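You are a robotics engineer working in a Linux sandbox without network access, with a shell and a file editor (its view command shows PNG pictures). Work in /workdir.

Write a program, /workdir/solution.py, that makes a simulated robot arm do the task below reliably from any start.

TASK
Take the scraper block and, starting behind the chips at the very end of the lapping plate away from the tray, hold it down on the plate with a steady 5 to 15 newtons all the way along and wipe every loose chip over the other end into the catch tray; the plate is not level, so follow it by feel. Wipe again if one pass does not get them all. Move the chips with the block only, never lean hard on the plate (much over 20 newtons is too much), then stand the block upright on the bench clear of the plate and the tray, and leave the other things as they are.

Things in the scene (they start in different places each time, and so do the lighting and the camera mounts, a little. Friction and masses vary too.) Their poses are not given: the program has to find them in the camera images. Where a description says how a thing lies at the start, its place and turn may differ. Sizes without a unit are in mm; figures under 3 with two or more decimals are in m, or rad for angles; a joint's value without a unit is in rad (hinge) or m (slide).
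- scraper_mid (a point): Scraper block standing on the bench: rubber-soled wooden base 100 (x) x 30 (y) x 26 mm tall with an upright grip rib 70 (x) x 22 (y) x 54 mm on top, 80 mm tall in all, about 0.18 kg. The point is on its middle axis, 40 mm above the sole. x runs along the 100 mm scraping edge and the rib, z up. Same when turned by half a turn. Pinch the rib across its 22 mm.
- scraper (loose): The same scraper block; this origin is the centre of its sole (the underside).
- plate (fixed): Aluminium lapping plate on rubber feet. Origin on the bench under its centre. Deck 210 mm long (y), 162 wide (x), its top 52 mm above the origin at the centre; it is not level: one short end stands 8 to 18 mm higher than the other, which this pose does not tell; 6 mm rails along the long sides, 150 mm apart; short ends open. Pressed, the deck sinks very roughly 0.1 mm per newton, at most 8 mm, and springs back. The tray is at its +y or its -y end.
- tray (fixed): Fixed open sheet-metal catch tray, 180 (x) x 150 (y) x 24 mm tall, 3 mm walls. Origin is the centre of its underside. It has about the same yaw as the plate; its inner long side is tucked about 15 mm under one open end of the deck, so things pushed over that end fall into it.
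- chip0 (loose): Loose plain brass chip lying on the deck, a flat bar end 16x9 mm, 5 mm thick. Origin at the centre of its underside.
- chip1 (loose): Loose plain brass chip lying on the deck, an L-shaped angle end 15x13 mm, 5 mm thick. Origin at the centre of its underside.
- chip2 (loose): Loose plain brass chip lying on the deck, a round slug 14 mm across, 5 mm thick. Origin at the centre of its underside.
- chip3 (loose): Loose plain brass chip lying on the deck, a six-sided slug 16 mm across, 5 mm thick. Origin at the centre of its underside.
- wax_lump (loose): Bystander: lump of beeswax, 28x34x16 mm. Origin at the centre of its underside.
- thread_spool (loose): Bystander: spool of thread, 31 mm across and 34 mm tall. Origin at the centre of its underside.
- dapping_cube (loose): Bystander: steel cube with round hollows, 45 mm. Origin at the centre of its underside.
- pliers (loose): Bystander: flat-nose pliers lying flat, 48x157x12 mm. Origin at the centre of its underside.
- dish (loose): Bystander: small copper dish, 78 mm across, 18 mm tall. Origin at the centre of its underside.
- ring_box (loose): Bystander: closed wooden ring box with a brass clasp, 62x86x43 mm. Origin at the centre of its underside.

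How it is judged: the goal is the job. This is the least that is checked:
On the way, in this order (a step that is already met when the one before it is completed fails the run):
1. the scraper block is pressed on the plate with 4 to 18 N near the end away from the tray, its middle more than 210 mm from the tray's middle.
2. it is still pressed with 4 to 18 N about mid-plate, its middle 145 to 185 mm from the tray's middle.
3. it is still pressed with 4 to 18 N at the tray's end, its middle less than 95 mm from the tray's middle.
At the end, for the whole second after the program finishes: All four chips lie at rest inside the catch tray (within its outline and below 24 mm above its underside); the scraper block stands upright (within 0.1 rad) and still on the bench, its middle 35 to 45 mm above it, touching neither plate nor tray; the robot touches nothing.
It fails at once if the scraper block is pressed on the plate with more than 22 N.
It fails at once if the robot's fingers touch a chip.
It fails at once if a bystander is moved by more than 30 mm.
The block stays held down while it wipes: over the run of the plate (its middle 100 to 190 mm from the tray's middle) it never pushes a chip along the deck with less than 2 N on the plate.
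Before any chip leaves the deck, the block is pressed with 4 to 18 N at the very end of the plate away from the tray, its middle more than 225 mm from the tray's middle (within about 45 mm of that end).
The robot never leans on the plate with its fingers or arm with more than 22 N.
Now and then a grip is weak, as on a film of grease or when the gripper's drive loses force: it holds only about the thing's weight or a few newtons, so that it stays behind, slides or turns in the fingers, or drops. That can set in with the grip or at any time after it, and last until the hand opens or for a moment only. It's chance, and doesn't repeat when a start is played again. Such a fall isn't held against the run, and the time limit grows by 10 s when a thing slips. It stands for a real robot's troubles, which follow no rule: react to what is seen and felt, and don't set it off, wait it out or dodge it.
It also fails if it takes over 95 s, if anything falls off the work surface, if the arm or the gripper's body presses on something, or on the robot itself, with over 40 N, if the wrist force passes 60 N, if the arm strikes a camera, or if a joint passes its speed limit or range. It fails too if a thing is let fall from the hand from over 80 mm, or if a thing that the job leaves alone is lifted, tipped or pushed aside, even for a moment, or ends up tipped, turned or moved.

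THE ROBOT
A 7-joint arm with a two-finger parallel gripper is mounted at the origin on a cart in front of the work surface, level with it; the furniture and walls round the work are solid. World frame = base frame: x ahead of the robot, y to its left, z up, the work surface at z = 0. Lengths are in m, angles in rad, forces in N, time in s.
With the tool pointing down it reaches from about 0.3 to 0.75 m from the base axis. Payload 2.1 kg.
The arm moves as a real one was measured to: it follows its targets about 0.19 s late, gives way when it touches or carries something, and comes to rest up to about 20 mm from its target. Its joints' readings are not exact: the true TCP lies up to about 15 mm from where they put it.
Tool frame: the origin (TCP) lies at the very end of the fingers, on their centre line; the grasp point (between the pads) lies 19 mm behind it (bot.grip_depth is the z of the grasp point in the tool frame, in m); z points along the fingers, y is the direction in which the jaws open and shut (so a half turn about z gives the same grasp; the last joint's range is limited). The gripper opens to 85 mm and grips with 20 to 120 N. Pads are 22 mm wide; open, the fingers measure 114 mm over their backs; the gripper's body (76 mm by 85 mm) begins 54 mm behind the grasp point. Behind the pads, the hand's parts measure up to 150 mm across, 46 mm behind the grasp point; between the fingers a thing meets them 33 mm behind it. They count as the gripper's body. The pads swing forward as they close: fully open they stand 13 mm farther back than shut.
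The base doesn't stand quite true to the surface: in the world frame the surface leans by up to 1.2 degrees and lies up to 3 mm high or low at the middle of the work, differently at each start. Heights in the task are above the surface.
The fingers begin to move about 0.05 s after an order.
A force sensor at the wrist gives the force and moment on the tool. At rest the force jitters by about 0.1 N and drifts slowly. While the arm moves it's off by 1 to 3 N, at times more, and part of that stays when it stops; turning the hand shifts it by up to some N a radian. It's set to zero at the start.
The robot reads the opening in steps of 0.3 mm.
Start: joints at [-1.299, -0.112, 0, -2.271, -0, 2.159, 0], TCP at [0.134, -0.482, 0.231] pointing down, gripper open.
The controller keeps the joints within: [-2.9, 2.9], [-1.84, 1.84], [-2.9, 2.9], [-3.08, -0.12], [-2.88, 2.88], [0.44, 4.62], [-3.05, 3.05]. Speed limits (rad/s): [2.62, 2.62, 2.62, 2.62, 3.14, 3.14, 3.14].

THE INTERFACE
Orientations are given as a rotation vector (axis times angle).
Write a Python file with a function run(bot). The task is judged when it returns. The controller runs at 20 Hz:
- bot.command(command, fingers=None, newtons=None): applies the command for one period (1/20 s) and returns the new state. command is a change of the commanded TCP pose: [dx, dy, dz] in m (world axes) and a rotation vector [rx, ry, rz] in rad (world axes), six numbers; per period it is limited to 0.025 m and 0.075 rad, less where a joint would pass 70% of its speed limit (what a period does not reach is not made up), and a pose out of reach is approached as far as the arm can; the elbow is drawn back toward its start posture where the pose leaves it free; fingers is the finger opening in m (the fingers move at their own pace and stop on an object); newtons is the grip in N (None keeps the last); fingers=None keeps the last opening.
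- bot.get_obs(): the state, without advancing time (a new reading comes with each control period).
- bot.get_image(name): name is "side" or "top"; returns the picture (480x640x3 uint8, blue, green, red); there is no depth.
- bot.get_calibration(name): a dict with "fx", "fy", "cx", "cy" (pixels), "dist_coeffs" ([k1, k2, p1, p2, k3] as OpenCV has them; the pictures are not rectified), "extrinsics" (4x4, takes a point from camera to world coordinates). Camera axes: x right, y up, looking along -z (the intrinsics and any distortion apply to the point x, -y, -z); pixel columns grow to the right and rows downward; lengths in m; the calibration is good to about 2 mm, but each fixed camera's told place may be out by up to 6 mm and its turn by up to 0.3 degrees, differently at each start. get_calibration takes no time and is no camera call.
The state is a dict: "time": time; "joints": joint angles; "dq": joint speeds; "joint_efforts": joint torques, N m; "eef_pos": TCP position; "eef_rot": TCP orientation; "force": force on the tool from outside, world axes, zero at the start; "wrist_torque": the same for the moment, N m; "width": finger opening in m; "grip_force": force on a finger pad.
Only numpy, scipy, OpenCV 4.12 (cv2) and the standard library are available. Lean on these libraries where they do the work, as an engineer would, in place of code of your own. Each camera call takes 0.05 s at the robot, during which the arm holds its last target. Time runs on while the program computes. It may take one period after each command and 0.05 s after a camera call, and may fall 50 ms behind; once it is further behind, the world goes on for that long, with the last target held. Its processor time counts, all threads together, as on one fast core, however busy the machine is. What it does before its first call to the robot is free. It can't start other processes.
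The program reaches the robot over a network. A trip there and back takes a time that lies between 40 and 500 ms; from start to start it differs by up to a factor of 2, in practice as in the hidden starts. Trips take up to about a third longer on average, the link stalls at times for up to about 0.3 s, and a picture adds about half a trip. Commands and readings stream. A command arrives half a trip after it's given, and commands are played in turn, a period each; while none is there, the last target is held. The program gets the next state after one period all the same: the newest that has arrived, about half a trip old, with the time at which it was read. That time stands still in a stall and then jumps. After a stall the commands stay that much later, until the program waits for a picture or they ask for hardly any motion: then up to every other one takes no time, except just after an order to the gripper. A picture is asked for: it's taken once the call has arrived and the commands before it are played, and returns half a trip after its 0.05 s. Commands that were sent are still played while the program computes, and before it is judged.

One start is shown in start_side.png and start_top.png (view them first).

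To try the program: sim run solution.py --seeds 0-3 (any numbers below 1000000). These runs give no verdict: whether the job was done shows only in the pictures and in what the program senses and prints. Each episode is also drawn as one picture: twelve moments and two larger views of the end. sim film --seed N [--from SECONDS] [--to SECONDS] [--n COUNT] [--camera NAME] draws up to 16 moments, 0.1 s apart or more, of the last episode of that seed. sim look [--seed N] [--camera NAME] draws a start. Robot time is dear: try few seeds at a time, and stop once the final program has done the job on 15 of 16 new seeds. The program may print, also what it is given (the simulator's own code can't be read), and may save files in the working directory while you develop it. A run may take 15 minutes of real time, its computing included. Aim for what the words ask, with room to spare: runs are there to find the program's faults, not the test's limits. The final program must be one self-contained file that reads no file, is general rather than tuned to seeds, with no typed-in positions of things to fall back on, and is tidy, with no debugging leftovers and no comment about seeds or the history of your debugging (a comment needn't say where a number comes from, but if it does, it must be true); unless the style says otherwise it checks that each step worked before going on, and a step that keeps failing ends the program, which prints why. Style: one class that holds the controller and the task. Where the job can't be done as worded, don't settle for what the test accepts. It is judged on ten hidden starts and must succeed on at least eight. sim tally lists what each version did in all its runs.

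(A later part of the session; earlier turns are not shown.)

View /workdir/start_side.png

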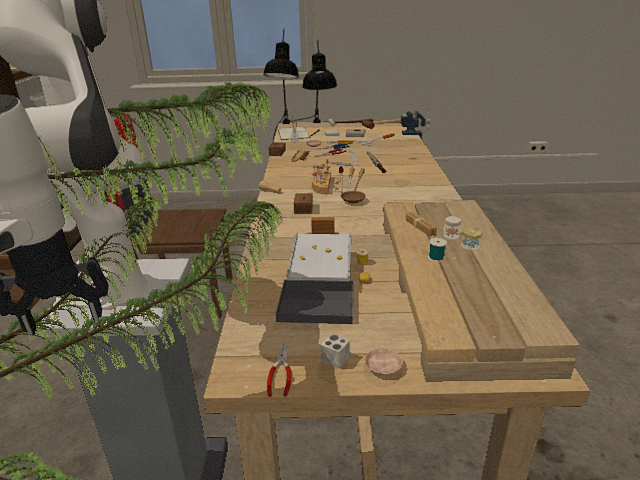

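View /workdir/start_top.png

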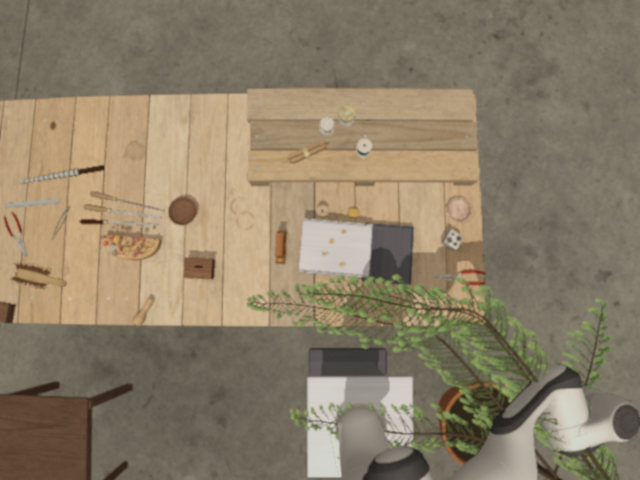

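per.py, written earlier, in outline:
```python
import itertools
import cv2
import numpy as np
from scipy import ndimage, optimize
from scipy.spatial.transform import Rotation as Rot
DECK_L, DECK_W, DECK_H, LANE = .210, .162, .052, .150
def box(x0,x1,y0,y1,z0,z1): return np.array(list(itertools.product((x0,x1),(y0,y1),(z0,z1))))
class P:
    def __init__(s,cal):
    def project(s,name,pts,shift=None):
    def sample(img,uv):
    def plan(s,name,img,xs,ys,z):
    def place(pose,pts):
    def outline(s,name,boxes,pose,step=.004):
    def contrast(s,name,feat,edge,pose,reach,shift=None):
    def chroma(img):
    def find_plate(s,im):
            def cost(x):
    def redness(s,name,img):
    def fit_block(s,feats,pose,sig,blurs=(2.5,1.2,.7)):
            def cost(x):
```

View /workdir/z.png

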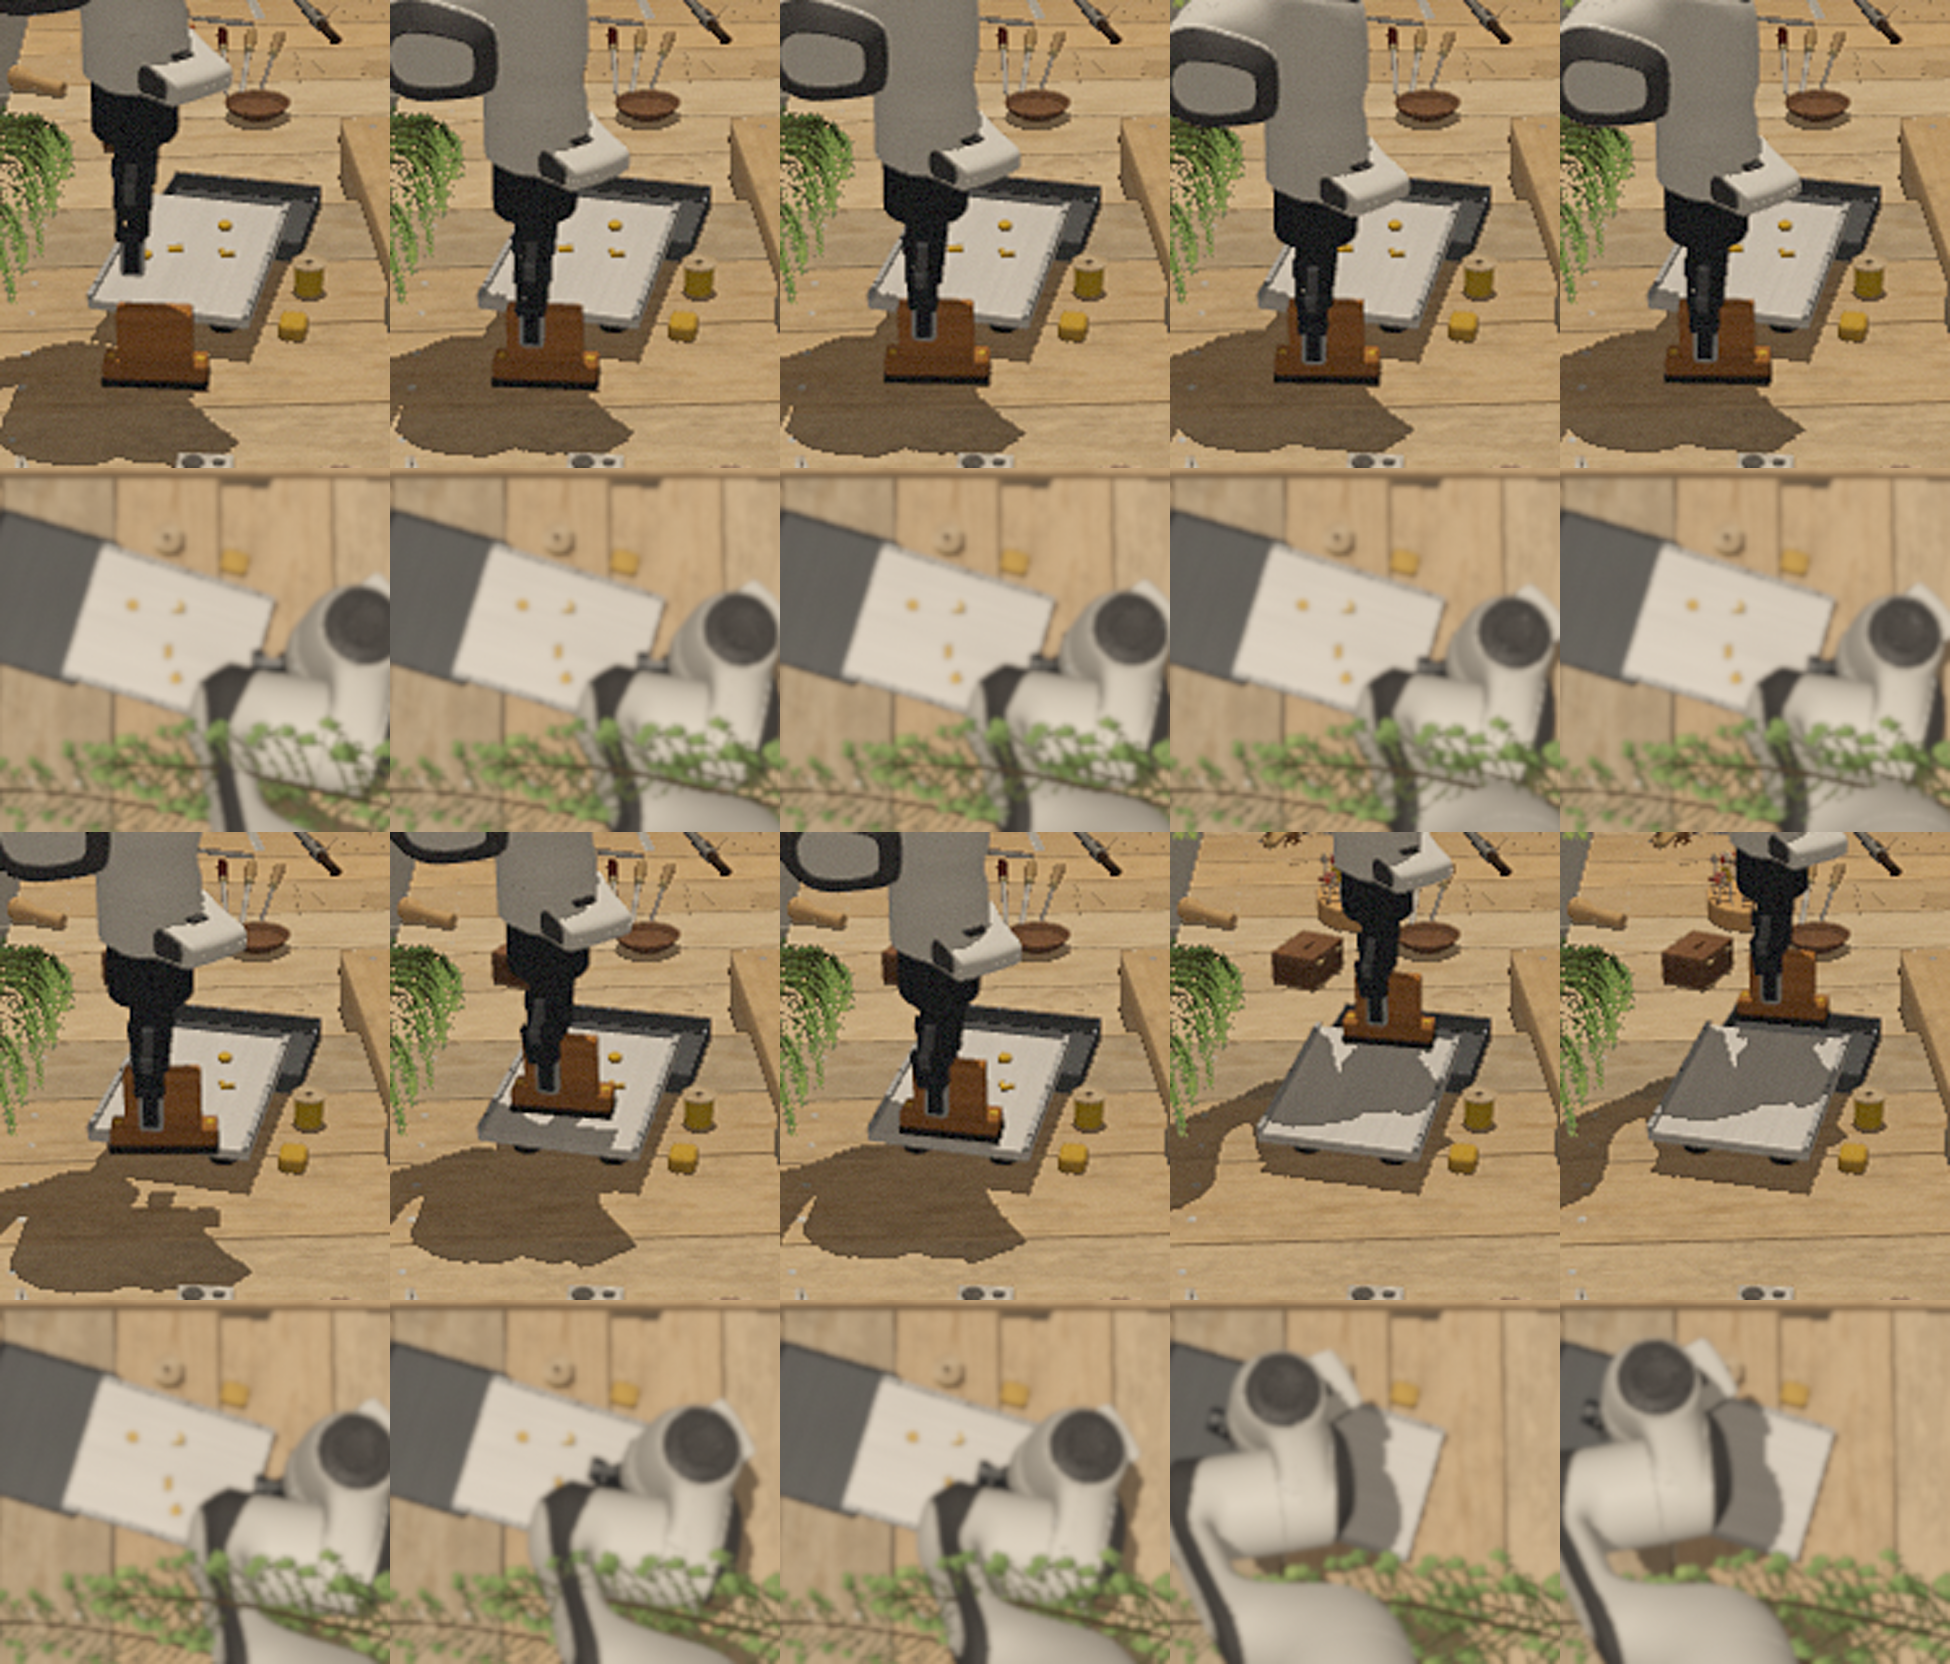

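```bash
cd /workdir; cat > per2.py <<'E'
from per import *
import per,sys
class Q(P):
    def find_plate(s,im):
        st=.004; xs=np.arange(.28,.78,st); ys=np.arange(-.45,.45,st)
        pl=s.plan('top',im['top'],xs,ys,DECK_H)
        red,yel=s.chroma(pl)
        grey=yel<np.median(yel)-.18
        mask=(grey&(pl[...,0]>1.1*np.median(pl[...,0]))).astype(np.uint8)
        mask=cv2.morphologyEx(mask,cv2.MORPH_OPEN,np.ones((3,3)))
        c=max(cv2.findContours(mask,cv2.RETR_EXTERNAL,cv2.CHAIN_APPROX_NONE)[0],key=cv2.contourArea)
        (u,v),(w,h),a=cv2.minAreaRect(c)
        yaw=np.radians((a+(90 if w>h else 0)+90)%180-90)
        pose=np.array([xs[0]+u*st,ys[0]+v*st,DECK_H,yaw,0,0])
        feats={}
        for n in im:
            bench=np.median(s.plan(n,im[n],xs[::4],ys[::4],0).reshape(-1,3),0)
            f=im[n][...,0]-im[n][...,2]*bench[0]/bench[2]*.8
            feats[n]=f/np.median(s.sample(f,s.project(n,s.place(pose,np.mgrid[-.05:.05:5j,-.07:.07:5j,0:0:1j].reshape(3,-1).T))))
        def fit(name,layers,pose,sig,blurs,hidden=None):
            sig=np.array(sig); unit=np.minimum([.003]*3+[.03]*3,2*sig); x=np.zeros(6)
            for blur in blurs:
                T=[]
                for boxes,f in layers:
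                    e=s.outline(name,boxes,pose+x*unit)
                    if hidden is not None:
                        k=s.sample(hidden,s.project(name,s.place(pose+x*unit,e[0])))<.5; e=(e[0][k],e[1][k])
                    T.append((cv2.GaussianBlur(f,(0,0),blur),e))
                def cost(x): return .15*np.sum((x*unit/sig)**2)-sum(s.contrast(name,f,e,pose+x*unit,blur).sum() for f,e in T)
                r=optimize.minimize(cost,x,method='L-BFGS-B',options=dict(eps=.03,maxiter=30,ftol=1e-5)); x=r.x
            s.E[name]=(np.vstack([e[0] for f,e in T]),)
            return pose+x*unit,-r.fun/len(s.E[name][0])
        s.E={}
        top,qt=fit('top',[(PLATE,feats['top'])],pose,[.02,.02,1e-5,.1,1e-5,1e-5],(1.5,.8))
        hid=cv2.dilate(cv2.medianBlur((s.redness('side',im['side'])>.6).astype(np.uint8),5),np.ones((9,5))).astype(np.float32)
        f=feats['side']; lum=im['side'].mean(2); lum/=np.median(s.sample(lum,s.project('side',s.place(pose,np.mgrid[-.05:.05:5j,-.07:.07:5j,0:0:1j].reshape(3,-1).T))))
        L=[(PLATE,np.clip((f-.25)/.3,0,1)),(DECK,np.clip((f-.6)/.35,0,1)*np.clip((lum-.75)/.2,0,1))]
        s.L=L
        side,qs=fit('side',L,top,[.02,1e-5,.02,.005,.1,.015],(3,1.5,.7),hid)
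        top,qt=fit('top',[(PLATE,feats['top'])],np.r_[top[:4],side[4:]],[.02,.02,1e-5,.1,1e-5,1e-5],(.8,))
        s.shift['side']=top[:3]-side[:3]
        return top,(qt,qs)
if __name__=='__main__':
    import pickle,time
    np.set_printoptions(precision=4,suppress=True,linewidth=200)
    for slab in (.008,.012,.010):
      PLATE[0][:]=box(-.081,.081,-.105,.105,-slab,0)
      T=[]
      for k in range(12):
        D=pickle.load(open(f'd/s{k}.pkl','rb'))
        im={n:np.mean(D[n],0).astype(np.float32) for n in ('top','side')}
        s=Q({n:D['c'+n] for n in im})
        p,q=s.find_plate(im); b,qb,m=s.find_block(im,p)
        rel=Rot.from_euler('z',-p[3]).apply(b[:3]-p[:3])
        print(k,p,np.round(q,3),np.round(s.shift['side']*1e3,1),rel)
        n='side'
        c=s.project(n,p[:3])[0].astype(int)-[55,32]
        z=cv2.resize(im[n][c[1]:c[1]+70,c[0]:c[0]+110].astype(np.uint8),None,fx=6,fy=6,interpolation=cv2.INTER_NEAREST)
        for pose,E in ((p,s.E),(b,s.EB)):
            for uv in (s.project(n,s.place(pose,E[n][0]))-c+.5)*6: cv2.circle(z,tuple(uv.astype(int)),1,(255,0,255),-1)
        T.append(z)
    cv2.imwrite('z.png',np.vstack([np.hstack(T[i:i+3]) for i in range(0,12,3)]))
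E
OMP_NUM_THREADS=1 python3 per2.py
```

View /workdir/z.png

```text
0 [ 0.5553  0.0728  0.052  -0.2913  0.0912  0.0003] [0.274 0.418] [ 5.9 -0.6 -1.3] [ 0.0053 -0.1614 -0.0535]
1 [0.5306 0.0985 0.052  0.2666 0.0607 0.0057] [0.289 0.417] [-7.9 -0.4 10.2] [-0.0012  0.1678 -0.0513]
2 [ 0.533   0.0864  0.052  -0.2461  0.0872 -0.014 ] [0.243 0.387] [ 4.2 -0.5 -1.6] [ 0.0024  0.1651 -0.05  ]
3 [ 0.519   0.0749  0.052   0.0601  0.0395 -0.0092] [0.243 0.384] [-2.4 -0.3  6.5] [-0.0058 -0.1642 -0.0531]
4 [ 0.5279  0.0951  0.052  -0.2573  0.0696 -0.0049] [0.246 0.459] [-2.1 -0.4  0.2] [ 0.0025 -0.1616 -0.0528]
5 [ 0.5674  0.1259  0.052  -0.1335  0.0634 -0.0095] [0.295 0.443] [ 3.2 -0.4 -2.5] [ 0.0068 -0.1615 -0.0554]
6 [ 0.5386  0.0935  0.052  -0.0667  0.0883  0.0035] [0.255 0.414] [-3.1 -0.5 -5.8] [ 0.0035  0.1676 -0.0532]
7 [ 0.5494  0.1392  0.052  -0.1616  0.0709 -0.0204] [0.269 0.386] [ 8.3 -0.5 -2.1] [ 0.0048  0.1631 -0.0503]
8 [0.5311 0.1456 0.052  0.171  0.0805 0.0081] [0.297 0.457] [-2.7 -0.6  5.7] [-0.0003 -0.1643 -0.0527]
9 [0.594  0.1636 0.052  0.1614 0.0721 0.0193] [0.284 0.357] [15.  -0.4  1.4] [ 0.0038  0.1683 -0.054 ]
10 [ 0.5636  0.0799  0.052  -0.2145  0.0782  0.0083] [0.286 0.425] [ 2.5 -0.5 -5. ] [ 0.0054 -0.1606 -0.055 ]
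11 [ 0.5122  0.1031  0.052  -0.2806  0.0497  0.0105] [0.283 0.342] [-10.1  -0.4  -1. ] [ 0.0001 -0.1652 -0.0525]
0 [ 0.5555  0.0729  0.052  -0.2937  0.0827 -0.0039] [0.273 0.423] [ 5.9 -0.4 -2.2] [ 0.0055 -0.1615 -0.0542]
1 [0.5306 0.0986 0.052  0.2669 0.0567 0.0119] [0.288 0.42 ] [-7.9 -0.4  9.5] [-0.0012  0.1679 -0.0521]
2 [ 0.5331  0.0865  0.052  -0.2467  0.0799 -0.0121] [0.243 0.393] [ 3.8 -0.4 -2.4] [ 0.0023  0.1652 -0.0508]
3 [ 0.5191  0.075   0.052   0.0596  0.033  -0.0094] [0.243 0.387] [-2.2 -0.2  5.9] [-0.0058 -0.1644 -0.0537]
4 [ 0.5279  0.0951  0.052  -0.2582  0.0626 -0.0053] [0.245 0.44 ] [-2.2 -0.4 -0.6] [ 0.0029 -0.1617 -0.0534]
5 [ 0.5677  0.1259  0.052  -0.1341  0.0593 -0.0074] [0.291 0.424] [ 3.6 -0.3 -3. ] [ 0.0068 -0.1616 -0.0558]
6 [ 0.5388  0.0936  0.052  -0.0681  0.0803  0.0037] [0.253 0.425] [-3.  -0.5 -6.6] [ 0.0032  0.1676 -0.0538]
7 [ 0.5496  0.1392  0.052  -0.1607  0.0645 -0.0192] [0.268 0.379] [ 8.5 -0.5 -2.7] [ 0.0049  0.1632 -0.0509]
8 [0.5316 0.1458 0.052  0.1703 0.0725 0.0095] [0.294 0.456] [-2.2 -0.5  5. ] [-0.0003 -0.1645 -0.0533]
9 [0.5942 0.1637 0.052  0.1611 0.066  0.0126] [0.283 0.354] [15.6 -0.4  1.2] [ 0.004   0.1682 -0.0542]
10 [ 0.5641  0.0799  0.052  -0.2158  0.0684  0.0061] [0.283 0.423] [ 2.9 -0.5 -6. ] [ 0.0055 -0.1608 -0.0559]
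11 [ 0.5123  0.1032  0.052  -0.2807  0.0422  0.0022] [0.283 0.339] [-10.   -0.3  -1.9] [ 0.0002 -0.1654 -0.0533]
0 [ 0.5554  0.0729  0.052  -0.2933  0.0864 -0.0009] [0.274 0.426] [ 5.9 -0.6 -1.7] [ 0.0054 -0.1614 -0.0538]
1 [0.5306 0.0985 0.052  0.2667 0.0598 0.0109] [0.289 0.425] [-7.9 -0.4  9.8] [-0.0013  0.1678 -0.0517]
2 [ 0.5331  0.0864  0.052  -0.2461  0.0842 -0.0124] [0.243 0.396] [ 4.  -0.4 -2.1] [ 0.0025  0.1652 -0.0504]
3 [ 0.5191  0.075   0.052   0.0599  0.0347 -0.0089] [0.243 0.388] [-2.2 -0.2  6.1] [-0.0058 -0.1643 -0.0535]
4 [ 0.5279  0.095   0.052  -0.2573  0.0664 -0.0045] [0.246 0.453] [-2.1 -0.5 -0.2] [ 0.0027 -0.1616 -0.0531]
5 [ 0.5675  0.1259  0.052  -0.1334  0.0618 -0.0091] [0.295 0.429] [ 3.4 -0.4 -2.7] [ 0.0068 -0.1615 -0.0556]
6 [ 0.5387  0.0935  0.052  -0.0667  0.0849  0.0029] [0.255 0.426] [-3.  -0.5 -6.2] [ 0.0035  0.1676 -0.0535]
7 [ 0.5494  0.1392  0.052  -0.1616  0.0679 -0.0194] [0.269 0.389] [ 8.4 -0.5 -2.3] [ 0.0049  0.1632 -0.0505]
8 [0.5312 0.1456 0.052  0.1708 0.0774 0.0089] [0.297 0.461] [-2.7 -0.6  5.4] [-0.0003 -0.1644 -0.053 ]
9 [0.5941 0.1636 0.052  0.1608 0.0693 0.0159] [0.284 0.359] [15.1 -0.4  1.5] [ 0.0037  0.1683 -0.054 ]
10 [ 0.5636  0.0799  0.052  -0.2144  0.0734  0.0074] [0.285 0.43 ] [ 2.5 -0.5 -5.5] [ 0.0053 -0.1606 -0.0554]
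11 [ 0.5123  0.1032  0.052  -0.2808  0.0454  0.0059] [0.283 0.344] [-10.1  -0.3  -1.5] [ 0.0002 -0.1654 -0.0529]
```

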